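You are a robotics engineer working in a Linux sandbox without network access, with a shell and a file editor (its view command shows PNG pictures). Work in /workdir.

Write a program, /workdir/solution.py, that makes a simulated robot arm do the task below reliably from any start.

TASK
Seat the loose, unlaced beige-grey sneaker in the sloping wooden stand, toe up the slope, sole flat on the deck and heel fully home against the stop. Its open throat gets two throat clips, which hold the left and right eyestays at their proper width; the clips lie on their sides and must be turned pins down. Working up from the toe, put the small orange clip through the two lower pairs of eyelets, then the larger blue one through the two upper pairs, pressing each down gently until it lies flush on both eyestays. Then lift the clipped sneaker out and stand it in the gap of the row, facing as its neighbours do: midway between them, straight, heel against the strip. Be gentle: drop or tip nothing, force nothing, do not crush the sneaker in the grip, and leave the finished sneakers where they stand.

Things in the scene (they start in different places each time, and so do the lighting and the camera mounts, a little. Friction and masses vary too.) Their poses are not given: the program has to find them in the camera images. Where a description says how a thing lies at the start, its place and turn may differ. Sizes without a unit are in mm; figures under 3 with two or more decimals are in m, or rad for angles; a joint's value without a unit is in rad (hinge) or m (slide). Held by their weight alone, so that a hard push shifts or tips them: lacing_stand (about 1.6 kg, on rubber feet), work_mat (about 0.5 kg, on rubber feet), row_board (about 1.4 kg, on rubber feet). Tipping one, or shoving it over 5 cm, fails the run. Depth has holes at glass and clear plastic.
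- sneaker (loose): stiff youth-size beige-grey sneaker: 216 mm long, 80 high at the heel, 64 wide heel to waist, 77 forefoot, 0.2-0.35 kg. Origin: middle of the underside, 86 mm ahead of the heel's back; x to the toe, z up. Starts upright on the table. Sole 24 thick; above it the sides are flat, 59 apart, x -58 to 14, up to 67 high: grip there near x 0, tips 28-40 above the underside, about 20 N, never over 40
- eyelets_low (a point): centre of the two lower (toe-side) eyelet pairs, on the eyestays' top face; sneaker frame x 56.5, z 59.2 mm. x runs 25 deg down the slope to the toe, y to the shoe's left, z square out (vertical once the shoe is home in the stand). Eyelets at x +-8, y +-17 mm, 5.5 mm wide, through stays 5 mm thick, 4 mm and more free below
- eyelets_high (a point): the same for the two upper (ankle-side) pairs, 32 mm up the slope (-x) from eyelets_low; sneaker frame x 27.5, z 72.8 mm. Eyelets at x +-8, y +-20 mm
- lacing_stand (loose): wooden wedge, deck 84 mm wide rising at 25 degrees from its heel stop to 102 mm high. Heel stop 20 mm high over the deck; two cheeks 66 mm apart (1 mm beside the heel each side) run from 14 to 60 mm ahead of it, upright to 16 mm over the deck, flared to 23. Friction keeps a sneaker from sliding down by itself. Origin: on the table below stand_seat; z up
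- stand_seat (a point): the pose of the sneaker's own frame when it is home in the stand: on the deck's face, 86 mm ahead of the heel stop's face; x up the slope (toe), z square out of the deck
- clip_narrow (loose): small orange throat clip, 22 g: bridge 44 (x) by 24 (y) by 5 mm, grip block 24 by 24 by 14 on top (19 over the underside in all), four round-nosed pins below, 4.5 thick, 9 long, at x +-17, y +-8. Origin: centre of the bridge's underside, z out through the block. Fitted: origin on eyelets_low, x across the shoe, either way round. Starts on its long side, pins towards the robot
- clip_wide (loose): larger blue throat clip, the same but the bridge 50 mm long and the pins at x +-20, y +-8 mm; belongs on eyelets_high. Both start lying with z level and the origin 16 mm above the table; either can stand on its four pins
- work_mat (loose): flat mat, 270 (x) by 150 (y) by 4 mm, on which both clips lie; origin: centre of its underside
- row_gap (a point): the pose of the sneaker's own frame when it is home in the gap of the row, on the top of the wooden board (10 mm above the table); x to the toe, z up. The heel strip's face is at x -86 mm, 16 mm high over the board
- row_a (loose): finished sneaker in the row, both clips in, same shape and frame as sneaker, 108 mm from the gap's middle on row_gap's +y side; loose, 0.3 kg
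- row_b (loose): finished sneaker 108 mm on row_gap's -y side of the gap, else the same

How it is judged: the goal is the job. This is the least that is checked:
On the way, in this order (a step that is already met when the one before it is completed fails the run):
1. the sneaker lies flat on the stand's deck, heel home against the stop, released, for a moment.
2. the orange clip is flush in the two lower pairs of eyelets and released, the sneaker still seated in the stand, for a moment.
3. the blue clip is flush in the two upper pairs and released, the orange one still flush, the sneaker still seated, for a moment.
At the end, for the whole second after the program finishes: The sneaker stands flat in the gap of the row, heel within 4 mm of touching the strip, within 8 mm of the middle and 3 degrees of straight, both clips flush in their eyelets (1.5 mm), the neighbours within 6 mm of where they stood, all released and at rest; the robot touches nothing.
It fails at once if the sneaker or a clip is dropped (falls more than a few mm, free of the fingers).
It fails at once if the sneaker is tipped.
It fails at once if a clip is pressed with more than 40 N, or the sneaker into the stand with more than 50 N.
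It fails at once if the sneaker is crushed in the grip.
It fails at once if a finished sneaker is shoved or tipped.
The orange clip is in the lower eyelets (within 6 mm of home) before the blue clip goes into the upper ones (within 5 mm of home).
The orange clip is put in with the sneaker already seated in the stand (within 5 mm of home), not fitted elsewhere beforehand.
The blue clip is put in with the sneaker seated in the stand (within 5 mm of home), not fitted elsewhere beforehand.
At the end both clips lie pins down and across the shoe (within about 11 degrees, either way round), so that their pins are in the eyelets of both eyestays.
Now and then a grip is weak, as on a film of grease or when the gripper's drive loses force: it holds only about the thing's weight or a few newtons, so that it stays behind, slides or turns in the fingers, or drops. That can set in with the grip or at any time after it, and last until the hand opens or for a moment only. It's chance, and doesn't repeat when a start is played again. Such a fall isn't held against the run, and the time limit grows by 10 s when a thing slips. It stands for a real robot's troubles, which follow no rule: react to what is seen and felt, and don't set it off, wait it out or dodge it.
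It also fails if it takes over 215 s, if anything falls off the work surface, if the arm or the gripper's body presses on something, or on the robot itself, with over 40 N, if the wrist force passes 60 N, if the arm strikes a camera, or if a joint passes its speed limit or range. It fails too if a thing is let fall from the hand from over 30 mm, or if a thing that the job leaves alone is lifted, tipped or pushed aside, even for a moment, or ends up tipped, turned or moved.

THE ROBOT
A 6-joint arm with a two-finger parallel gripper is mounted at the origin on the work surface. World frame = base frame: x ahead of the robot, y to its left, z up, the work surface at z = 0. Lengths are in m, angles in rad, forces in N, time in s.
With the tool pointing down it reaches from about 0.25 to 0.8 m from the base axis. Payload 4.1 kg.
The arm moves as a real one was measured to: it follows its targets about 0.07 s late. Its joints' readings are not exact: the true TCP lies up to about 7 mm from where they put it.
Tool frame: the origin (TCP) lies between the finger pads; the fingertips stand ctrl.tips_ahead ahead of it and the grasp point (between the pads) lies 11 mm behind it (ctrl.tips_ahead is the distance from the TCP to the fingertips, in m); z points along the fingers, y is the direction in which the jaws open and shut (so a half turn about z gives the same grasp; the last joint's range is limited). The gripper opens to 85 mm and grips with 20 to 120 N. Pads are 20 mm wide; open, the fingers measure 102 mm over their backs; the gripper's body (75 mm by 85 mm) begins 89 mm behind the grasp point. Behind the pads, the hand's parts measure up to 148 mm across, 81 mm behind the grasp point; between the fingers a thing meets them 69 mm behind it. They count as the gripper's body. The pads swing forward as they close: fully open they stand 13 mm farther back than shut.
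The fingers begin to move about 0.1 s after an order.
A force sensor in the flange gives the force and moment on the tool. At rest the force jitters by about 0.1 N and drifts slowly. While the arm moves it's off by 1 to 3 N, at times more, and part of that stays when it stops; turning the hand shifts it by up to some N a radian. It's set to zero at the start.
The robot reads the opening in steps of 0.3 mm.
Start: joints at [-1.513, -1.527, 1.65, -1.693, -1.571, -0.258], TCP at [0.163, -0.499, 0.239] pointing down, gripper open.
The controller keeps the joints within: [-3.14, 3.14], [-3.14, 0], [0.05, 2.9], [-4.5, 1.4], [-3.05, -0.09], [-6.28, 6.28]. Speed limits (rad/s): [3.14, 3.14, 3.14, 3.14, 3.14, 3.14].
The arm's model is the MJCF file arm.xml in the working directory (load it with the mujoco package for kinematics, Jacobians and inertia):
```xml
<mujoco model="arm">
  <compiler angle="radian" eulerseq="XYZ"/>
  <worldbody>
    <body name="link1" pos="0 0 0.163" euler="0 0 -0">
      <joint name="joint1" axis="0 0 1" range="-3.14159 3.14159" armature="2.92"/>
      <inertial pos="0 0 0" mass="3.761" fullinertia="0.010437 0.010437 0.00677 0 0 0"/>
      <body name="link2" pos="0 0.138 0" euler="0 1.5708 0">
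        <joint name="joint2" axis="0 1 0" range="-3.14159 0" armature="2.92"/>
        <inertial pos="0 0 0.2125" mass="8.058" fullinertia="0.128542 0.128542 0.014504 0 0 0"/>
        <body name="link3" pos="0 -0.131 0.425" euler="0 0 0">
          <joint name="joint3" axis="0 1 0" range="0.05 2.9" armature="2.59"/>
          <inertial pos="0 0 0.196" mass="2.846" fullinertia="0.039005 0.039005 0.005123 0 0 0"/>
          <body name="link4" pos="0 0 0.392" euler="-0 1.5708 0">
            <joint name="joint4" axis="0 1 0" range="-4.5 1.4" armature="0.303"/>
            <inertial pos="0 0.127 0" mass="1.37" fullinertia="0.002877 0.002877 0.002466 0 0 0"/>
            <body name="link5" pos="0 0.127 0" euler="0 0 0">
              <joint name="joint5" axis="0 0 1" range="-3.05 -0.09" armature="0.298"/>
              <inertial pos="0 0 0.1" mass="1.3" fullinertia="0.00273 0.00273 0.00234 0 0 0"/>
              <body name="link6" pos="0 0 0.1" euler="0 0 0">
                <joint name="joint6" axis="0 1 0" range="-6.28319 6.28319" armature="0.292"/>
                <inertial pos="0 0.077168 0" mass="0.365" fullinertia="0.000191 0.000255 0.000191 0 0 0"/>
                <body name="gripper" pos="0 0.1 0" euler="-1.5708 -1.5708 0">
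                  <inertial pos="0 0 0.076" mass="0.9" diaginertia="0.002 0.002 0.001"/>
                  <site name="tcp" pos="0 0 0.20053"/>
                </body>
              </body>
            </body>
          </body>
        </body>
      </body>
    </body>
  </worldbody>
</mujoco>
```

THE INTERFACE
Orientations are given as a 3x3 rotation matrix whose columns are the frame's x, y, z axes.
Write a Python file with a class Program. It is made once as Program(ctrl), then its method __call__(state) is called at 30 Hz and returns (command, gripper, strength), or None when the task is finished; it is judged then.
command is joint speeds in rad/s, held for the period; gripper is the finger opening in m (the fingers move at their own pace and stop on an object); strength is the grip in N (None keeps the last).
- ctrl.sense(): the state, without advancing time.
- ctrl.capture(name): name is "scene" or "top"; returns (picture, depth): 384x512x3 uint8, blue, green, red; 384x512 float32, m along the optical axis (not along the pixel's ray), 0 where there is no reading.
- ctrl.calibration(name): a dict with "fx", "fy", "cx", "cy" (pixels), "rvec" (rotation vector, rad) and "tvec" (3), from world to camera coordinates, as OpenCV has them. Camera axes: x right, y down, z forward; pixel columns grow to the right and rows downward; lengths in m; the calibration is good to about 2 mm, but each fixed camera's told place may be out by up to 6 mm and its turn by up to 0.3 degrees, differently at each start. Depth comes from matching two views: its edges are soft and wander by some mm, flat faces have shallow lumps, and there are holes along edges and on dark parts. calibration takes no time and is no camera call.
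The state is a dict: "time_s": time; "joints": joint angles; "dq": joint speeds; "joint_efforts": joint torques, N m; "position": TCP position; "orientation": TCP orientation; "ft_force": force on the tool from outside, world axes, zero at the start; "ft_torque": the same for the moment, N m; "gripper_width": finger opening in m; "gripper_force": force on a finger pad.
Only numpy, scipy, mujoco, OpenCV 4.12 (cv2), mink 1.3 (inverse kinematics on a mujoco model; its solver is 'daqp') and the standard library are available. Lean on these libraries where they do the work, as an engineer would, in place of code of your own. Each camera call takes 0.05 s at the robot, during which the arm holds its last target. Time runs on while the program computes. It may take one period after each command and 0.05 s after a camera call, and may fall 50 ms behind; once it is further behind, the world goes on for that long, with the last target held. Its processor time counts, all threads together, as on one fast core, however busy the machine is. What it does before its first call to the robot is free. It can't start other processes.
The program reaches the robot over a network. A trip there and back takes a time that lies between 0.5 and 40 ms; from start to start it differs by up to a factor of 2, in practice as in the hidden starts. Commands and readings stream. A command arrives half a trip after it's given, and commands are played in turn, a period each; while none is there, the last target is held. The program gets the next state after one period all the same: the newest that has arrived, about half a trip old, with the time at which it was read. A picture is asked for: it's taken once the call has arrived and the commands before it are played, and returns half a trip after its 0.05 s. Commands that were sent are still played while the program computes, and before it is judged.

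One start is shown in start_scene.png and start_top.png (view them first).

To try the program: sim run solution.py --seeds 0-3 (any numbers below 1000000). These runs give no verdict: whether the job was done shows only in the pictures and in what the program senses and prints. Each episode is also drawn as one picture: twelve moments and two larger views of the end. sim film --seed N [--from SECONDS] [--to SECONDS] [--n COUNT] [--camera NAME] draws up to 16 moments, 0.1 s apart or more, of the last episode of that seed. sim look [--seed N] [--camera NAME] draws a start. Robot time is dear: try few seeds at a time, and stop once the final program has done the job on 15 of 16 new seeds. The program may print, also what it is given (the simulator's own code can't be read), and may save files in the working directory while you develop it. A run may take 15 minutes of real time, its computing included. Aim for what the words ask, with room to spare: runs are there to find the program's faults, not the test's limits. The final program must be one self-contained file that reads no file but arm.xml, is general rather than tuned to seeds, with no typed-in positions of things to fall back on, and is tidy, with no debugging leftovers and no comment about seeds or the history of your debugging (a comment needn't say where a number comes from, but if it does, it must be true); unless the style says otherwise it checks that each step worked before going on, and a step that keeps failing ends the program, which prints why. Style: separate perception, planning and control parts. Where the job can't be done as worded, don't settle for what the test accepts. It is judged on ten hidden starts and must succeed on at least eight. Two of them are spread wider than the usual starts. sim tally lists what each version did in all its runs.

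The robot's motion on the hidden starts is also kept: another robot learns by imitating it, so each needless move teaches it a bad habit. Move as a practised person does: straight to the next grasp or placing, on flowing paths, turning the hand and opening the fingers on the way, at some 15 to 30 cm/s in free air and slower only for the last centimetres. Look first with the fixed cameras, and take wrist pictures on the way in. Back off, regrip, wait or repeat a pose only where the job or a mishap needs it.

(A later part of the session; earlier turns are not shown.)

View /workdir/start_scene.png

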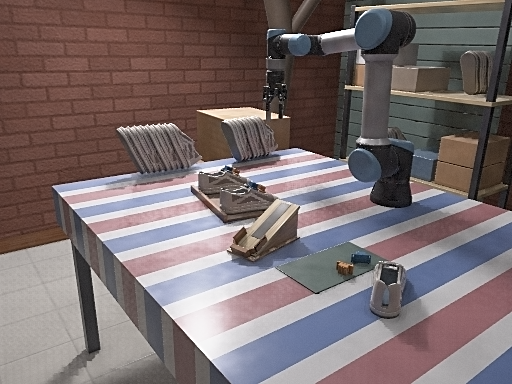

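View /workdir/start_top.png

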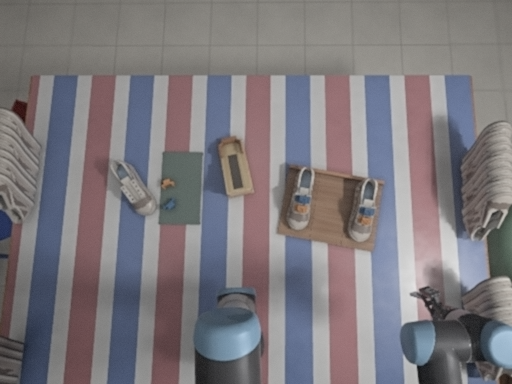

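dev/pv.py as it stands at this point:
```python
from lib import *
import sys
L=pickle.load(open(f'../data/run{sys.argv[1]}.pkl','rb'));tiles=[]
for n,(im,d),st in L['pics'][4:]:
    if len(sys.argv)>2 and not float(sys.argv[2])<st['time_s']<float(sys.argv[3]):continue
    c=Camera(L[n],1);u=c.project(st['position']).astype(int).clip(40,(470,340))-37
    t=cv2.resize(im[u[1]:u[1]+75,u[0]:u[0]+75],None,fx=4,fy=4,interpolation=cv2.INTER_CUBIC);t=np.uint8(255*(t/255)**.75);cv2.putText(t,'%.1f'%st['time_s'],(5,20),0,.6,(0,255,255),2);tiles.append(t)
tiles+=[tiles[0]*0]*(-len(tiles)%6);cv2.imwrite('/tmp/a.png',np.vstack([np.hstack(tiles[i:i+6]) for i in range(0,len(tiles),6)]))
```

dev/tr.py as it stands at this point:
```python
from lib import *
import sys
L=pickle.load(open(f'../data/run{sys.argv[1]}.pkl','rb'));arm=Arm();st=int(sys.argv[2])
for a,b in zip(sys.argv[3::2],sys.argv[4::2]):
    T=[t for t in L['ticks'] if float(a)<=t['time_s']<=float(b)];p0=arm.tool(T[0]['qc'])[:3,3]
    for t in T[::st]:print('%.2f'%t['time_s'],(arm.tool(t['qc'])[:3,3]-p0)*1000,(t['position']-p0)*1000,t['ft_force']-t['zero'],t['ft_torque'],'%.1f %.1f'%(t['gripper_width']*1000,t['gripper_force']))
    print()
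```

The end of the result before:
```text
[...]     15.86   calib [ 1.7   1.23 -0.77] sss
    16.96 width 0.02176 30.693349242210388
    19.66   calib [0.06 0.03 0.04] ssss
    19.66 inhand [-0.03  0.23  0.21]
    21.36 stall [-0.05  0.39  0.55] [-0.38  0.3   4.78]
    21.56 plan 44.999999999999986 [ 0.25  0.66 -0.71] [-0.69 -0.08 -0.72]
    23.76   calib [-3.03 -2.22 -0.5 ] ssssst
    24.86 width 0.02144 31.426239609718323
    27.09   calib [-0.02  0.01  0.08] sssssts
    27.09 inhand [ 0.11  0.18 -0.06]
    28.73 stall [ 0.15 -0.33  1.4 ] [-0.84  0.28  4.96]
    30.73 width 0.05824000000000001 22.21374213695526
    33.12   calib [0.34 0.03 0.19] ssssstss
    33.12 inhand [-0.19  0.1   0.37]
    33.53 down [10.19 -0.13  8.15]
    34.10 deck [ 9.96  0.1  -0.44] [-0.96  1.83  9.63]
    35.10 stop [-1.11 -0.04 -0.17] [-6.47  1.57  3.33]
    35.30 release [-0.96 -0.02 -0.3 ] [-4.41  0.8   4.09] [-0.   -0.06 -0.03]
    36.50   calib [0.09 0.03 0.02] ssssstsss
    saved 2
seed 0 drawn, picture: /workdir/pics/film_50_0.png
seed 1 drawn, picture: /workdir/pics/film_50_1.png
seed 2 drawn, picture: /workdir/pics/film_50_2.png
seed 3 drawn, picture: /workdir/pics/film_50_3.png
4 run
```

```bash
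cd /workdir/dev; python pv.py 3; cp /tmp/a.png /tmp/b.png; python pv.py 4; python tr.py 1 1 5.3 6.7; python tr.py 3 3 8.1 15.1; python tr.py 4 4 48.8 53
```

View /tmp/b.png

View /tmp/a.png

```text
8.11 [0. 0. 0.] [1.44 0.38 1.43] [0.24 0.5  1.14] [ 0.27 -0.9   0.  ] 59.2 21.9
8.21 [-0.48  0.05 -1.06] [ 0.09  0.46 -0.2 ] [0.31 2.43 2.75] [ 1.16 -0.95 -0.24] 59.2 21.6
8.31 [-0.62  0.22 -1.35] [-0.3   0.7  -0.95] [0.57 2.47 3.04] [ 1.27 -0.95 -0.28] 59.2 21.3
8.41 [-0.76  0.38 -1.61] [-0.41  0.92 -1.22] [0.55 2.48 3.26] [ 1.3  -0.94 -0.28] 59.2 21.3
8.51 [-0.9   0.53 -1.9 ] [-0.55  1.02 -1.51] [0.78 2.6  2.76] [ 1.22 -0.96 -0.27] 59.2 21.0
8.61 [-1.04  0.67 -2.18] [-0.68  1.16 -1.78] [0.77 2.2  2.77] [ 1.23 -0.97 -0.26] 59.2 21.0
8.71 [-1.17  0.81 -2.46] [-0.82  1.32 -2.07] [0.87 2.28 3.09] [ 1.28 -0.96 -0.27] 59.2 21.0
8.81 [-1.31  0.97 -2.72] [-0.95  1.48 -2.32] [0.97 2.56 2.98] [ 1.29 -0.97 -0.28] 59.2 21.0
8.91 [-1.44  1.14 -2.99] [-1.07  1.65 -2.59] [0.92 2.52 3.12] [ 1.3  -0.98 -0.29] 59.2 21.0
9.01 [-1.58  1.3  -3.25] [-1.2   1.84 -2.86] [0.81 2.61 3.22] [ 1.32 -0.97 -0.28] 59.2 21.0
9.11 [-1.71  1.46 -3.51] [-1.34  1.99 -3.11] [0.56 2.39 3.06] [ 1.33 -0.97 -0.29] 59.2 21.0
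9.21 [-1.84  1.63 -3.77] [-1.47  2.17 -3.37] [0.59 2.34 3.08] [ 1.34 -0.98 -0.3 ] 59.2 21.0
9.31 [-1.97  1.81 -4.02] [-1.59  2.34 -3.62] [0.85 2.38 3.36] [ 1.35 -0.98 -0.3 ] 59.2 21.0
9.41 [-2.1   2.   -4.26] [-1.72  2.53 -3.86] [0.83 2.79 3.39] [ 1.36 -0.99 -0.3 ] 59.2 21.0
9.51 [-2.23  2.18 -4.51] [-1.84  2.71 -4.11] [1.07 2.7  2.84] [ 1.34 -1.   -0.29] 59.2 21.0
9.61 [-2.36  2.35 -4.77] [-1.98  2.88 -4.36] [1.21 2.45 3.25] [ 1.34 -0.99 -0.3 ] 59.2 21.0
9.71 [-2.49  2.48 -5.04] [-2.13  3.03 -4.64] [0.82 2.12 2.65] [ 1.25 -0.97 -0.26] 59.2 20.7
9.81 [-2.63  2.6  -5.31] [-2.26  3.16 -4.91] [0.84 2.01 3.07] [ 1.3  -0.97 -0.28] 59.2 20.7
9.91 [-2.75  2.71 -5.56] [-2.41  3.27 -5.18] [0.68 2.03 3.58] [ 1.25 -0.88 -0.28] 59.2 20.6
10.01 [-2.85  2.83 -5.76] [-2.49  3.36 -5.35] [0.84 1.96 4.27] [ 1.21 -0.87 -0.26] 59.2 20.6
10.11 [-2.94  2.94 -5.93] [-2.59  3.44 -5.5 ] [0.48 1.79 4.79] [ 1.08 -0.77 -0.23] 59.2 20.3
10.21 [-3.    3.03 -6.06] [-2.63  3.49 -5.61] [1.01 1.74 5.13] [ 1.01 -0.81 -0.22] 59.2 20.4
10.31 [-3.06  3.08 -6.19] [-2.68  3.54 -5.69] [0.99 1.31 4.6 ] [ 1.   -0.81 -0.23] 59.2 20.3
10.41 [-3.12  3.13 -6.3 ] [-2.74  3.57 -5.82] [0.88 1.41 5.65] [ 0.91 -0.79 -0.2 ] 59.2 20.3
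10.51 [-3.45  3.16 -7.05] [-2.83  3.68 -5.97] [ 0.38  1.82 -0.22] [ 1.28 -1.15 -0.27] 58.9 21.2
10.61 [-4.34  3.07 -9.06] [-3.51  3.6  -7.36] [-0.29  0.46 -0.54] [ 0.93 -0.87 -0.19] 58.9 22.0
10.71 [ -5.22   2.98 -11.07] [-4.43  3.54 -9.43] [-0.31  0.64 -0.32] [ 0.91 -0.86 -0.18] 58.9 22.0
10.81 [ -6.11   2.89 -13.08] [ -5.33   3.44 -11.47] [-0.76  0.74 -0.4 ] [ 0.94 -0.86 -0.18] 58.9 22.0
10.91 [ -6.99   2.82 -15.09] [ -6.21   3.37 -13.47] [ 0.04  1.06 -0.77] [ 0.92 -0.88 -0.18] 58.9 22.0
11.01 [ -7.88   2.75 -17.1 ] [ -7.1    3.28 -15.49] [-0.3   1.01 -1.25] [ 0.89 -0.88 -0.17] 58.9 22.0
11.11 [ -8.63   2.69 -18.81] [ -7.97   3.22 -17.49] [ 0.31  1.09 -0.38] [ 0.98 -0.89 -0.18] 58.9 22.2
11.21 [ -8.86   2.76 -19.3 ] [ -8.52   3.2  -18.89] [2.19 2.07 1.95] [ 0.95 -0.79 -0.2 ] 58.9 22.5
11.31 [ -7.89   2.93 -19.61] [ -8.53   3.33 -19.2 ] [-1.    1.27  3.87] [ 0.76  0.2  -0.24] 58.9 22.4
11.41 [ -7.62   3.03 -19.66] [ -7.97   3.41 -19.44] [-1.09  1.18  3.42] [ 0.8   0.24 -0.22] 58.9 22.3
11.51 [ -7.36   3.12 -19.77] [ -7.69   3.47 -19.55] [-1.22  1.22  2.82] [ 0.73  0.18 -0.2 ] 58.9 22.2
11.61 [ -7.09   3.19 -19.87] [ -7.42   3.53 -19.67] [-1.34  0.97  3.05] [ 0.66  0.14 -0.17] 58.9 22.3
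11.71 [ -6.82   3.23 -19.96] [ -7.16   3.55 -19.77] [-1.11  0.88  2.97] [ 0.63  0.11 -0.16] 58.9 22.3
11.81 [ -6.46   3.27 -20.11] [ -6.88   3.59 -19.89] [-1.03  0.8   2.67] [ 0.62  0.09 -0.17] 58.9 22.3
11.91 [ -6.02   3.32 -20.3 ] [ -6.54   3.63 -20.05] [-0.78  0.71  2.83] [ 0.62  0.08 -0.16] 58.9 22.3
12.01 [ -5.16   3.42 -20.7 ] [ -6.05   3.69 -20.26] [-0.86  0.41  1.96] [ 0.62  0.07 -0.15] 58.9 22.3
12.11 [ -4.47   3.5  -21.01] [ -5.23   3.78 -20.63] [-0.73  0.78  2.87] [ 0.65  0.1  -0.17] 58.9 22.3
12.21 [ -3.9    3.56 -21.26] [ -4.51   3.87 -20.97] [-1.05  0.7   2.79] [ 0.63  0.09 -0.17] 58.9 22.3
12.31 [ -3.5    3.64 -21.43] [ -3.93   3.94 -21.21] [-1.17  1.06  2.82] [ 0.64  0.1  -0.16] 58.9 22.3
12.41 [ -3.23   3.71 -21.55] [ -3.56   3.99 -21.38] [-1.48  0.99  2.65] [ 0.58  0.08 -0.13] 58.9 22.3
12.51 [ -2.87   3.78 -21.7 ] [ -3.29   4.02 -21.48] [-0.88  0.95  2.66] [ 0.52  0.05 -0.11] 58.9 22.3
12.61 [ -2.41   3.83 -21.89] [ -2.93   4.07 -21.63] [-0.91  0.75  2.68] [ 0.5   0.03 -0.12] 58.9 22.3
12.71 [ -1.92   3.88 -22.11] [ -2.49   4.12 -21.85] [-0.86  0.56  2.62] [ 0.52  0.03 -0.13] 58.9 22.3
12.81 [ -1.21   3.98 -22.43] [ -1.99   4.2  -22.06] [-0.59  1.26  2.52] [ 0.54  0.03 -0.13] 58.9 22.3
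12.91 [ -0.6    4.04 -22.7 ] [ -1.28   4.26 -22.38] [-0.77  0.35  2.51] [ 0.5   0.03 -0.12] 58.9 22.3
13.01 [  0.19   4.12 -23.04] [ -0.64   4.34 -22.67] [-0.49  0.05  2.74] [ 0.51  0.02 -0.12] 58.9 22.3
13.11 [  1.14   4.22 -23.45] [  0.15   4.43 -23.  ] [-0.73  0.62  2.41] [ 0.52  0.02 -0.12] 58.9 22.3
13.21 [  1.88   4.3  -23.77] [  1.11   4.52 -23.44] [-0.61  0.27  2.67] [ 0.52  0.01 -0.12] 58.9 22.3
13.31 [  2.41   4.35 -24.03] [  1.81   4.6  -23.74] [-0.97  0.09  2.4 ] [ 0.52  0.03 -0.13] 58.9 22.3
13.41 [  2.68   4.38 -24.15] [  2.32   4.66 -23.98] [-1.32  0.22  2.73] [ 0.53  0.07 -0.12] 58.9 22.3
13.51 [  2.92   4.4  -24.27] [  2.62   4.68 -24.1 ] [-1.5   0.51  2.88] [ 0.52  0.07 -0.1 ] 58.9 22.3
13.61 [  3.17   4.43 -24.38] [  2.85   4.7  -24.21] [-1.33  0.46  2.84] [ 0.5   0.06 -0.11] 58.9 22.3
13.71 [  3.42   4.45 -24.5 ] [  3.1    4.72 -24.31] [-1.32  0.13  2.84] [ 0.49  0.06 -0.11] 58.9 22.3
13.81 [  3.69   4.48 -24.61] [  3.36   4.76 -24.44] [-1.43  0.23  2.79] [ 0.5   0.05 -0.11] 58.9 22.3
13.91 [  3.95   4.51 -24.72] [  3.62   4.78 -24.55] [-1.3   0.36  3.06] [ 0.5   0.06 -0.11] 58.9 22.3
14.01 [  4.19   4.53 -24.82] [  3.88   4.81 -24.65] [-1.44  0.52  2.92] [ 0.51  0.05 -0.1 ] 58.9 22.3
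14.11 [  4.45   4.56 -24.93] [  4.11   4.82 -24.76] [-1.39  0.57  2.89] [ 0.49  0.05 -0.11] 58.9 22.3
14.21 [  4.71   4.59 -25.05] [  4.39   4.85 -24.88] [-1.24  0.43  3.  ] [ 0.5   0.04 -0.11] 58.9 22.3
14.31 [  4.97   4.61 -25.16] [  4.64   4.88 -24.98] [-1.37  0.44  2.78] [ 0.49  0.04 -0.11] 58.9 22.3
14.41 [  5.22   4.64 -25.27] [  4.9   4.9 -25.1] [-1.31  0.36  2.83] [ 0.49  0.05 -0.11] 58.9 22.3
14.51 [  5.49   4.67 -25.38] [  5.15   4.94 -25.21] [-1.25  0.44  3.01] [ 0.5   0.04 -0.11] 58.9 22.3
14.61 [  5.7    4.69 -25.47] [  5.36   4.94 -25.31] [-2.57  0.01  3.55] [ 0.46  0.45 -0.11] 58.9 22.3
14.71 [  5.79   4.7  -25.5 ] [  5.42   4.95 -25.34] [-3.9   0.01  4.15] [ 0.42  0.89 -0.12] 58.9 22.3
14.81 [  5.52   4.69 -25.54] [  5.41   4.93 -25.37] [-3.48  0.22  4.62] [ 0.43  0.87 -0.13] 58.9 22.4
14.91 [  5.38   4.67 -25.57] [  5.36   4.92 -25.35] [-1.9   0.11  4.06] [ 0.43  0.34 -0.09] 58.9 22.4
15.01 [  5.38   4.67 -25.57] [  5.33   4.91 -25.36] [-1.28  0.03  4.14] [ 0.41  0.18 -0.07] 58.9 22.4

Traceback (most recent call last):
  File "/workdir/dev/pv.py", line 3, in <module>
    L=pickle.load(open(f'../data/run{sys.argv[1]}.pkl','rb'));tiles=[]
ModuleNotFoundError: No module named 'program'
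Traceback (most recent call last):
  File "/workdir/dev/tr.py", line 3, in <module>
    L=pickle.load(open(f'../data/run{sys.argv[1]}.pkl','rb'));arm=Arm();st=int(sys.argv[2])
ModuleNotFoundError: No module named 'program'
Traceback (most recent call last):
  File "/workdir/dev/tr.py", line 3, in <module>
    L=pickle.load(open(f'../data/run{sys.argv[1]}.pkl','rb'));arm=Arm();st=int(sys.argv[2])
ModuleNotFoundError: No module named 'program'
```

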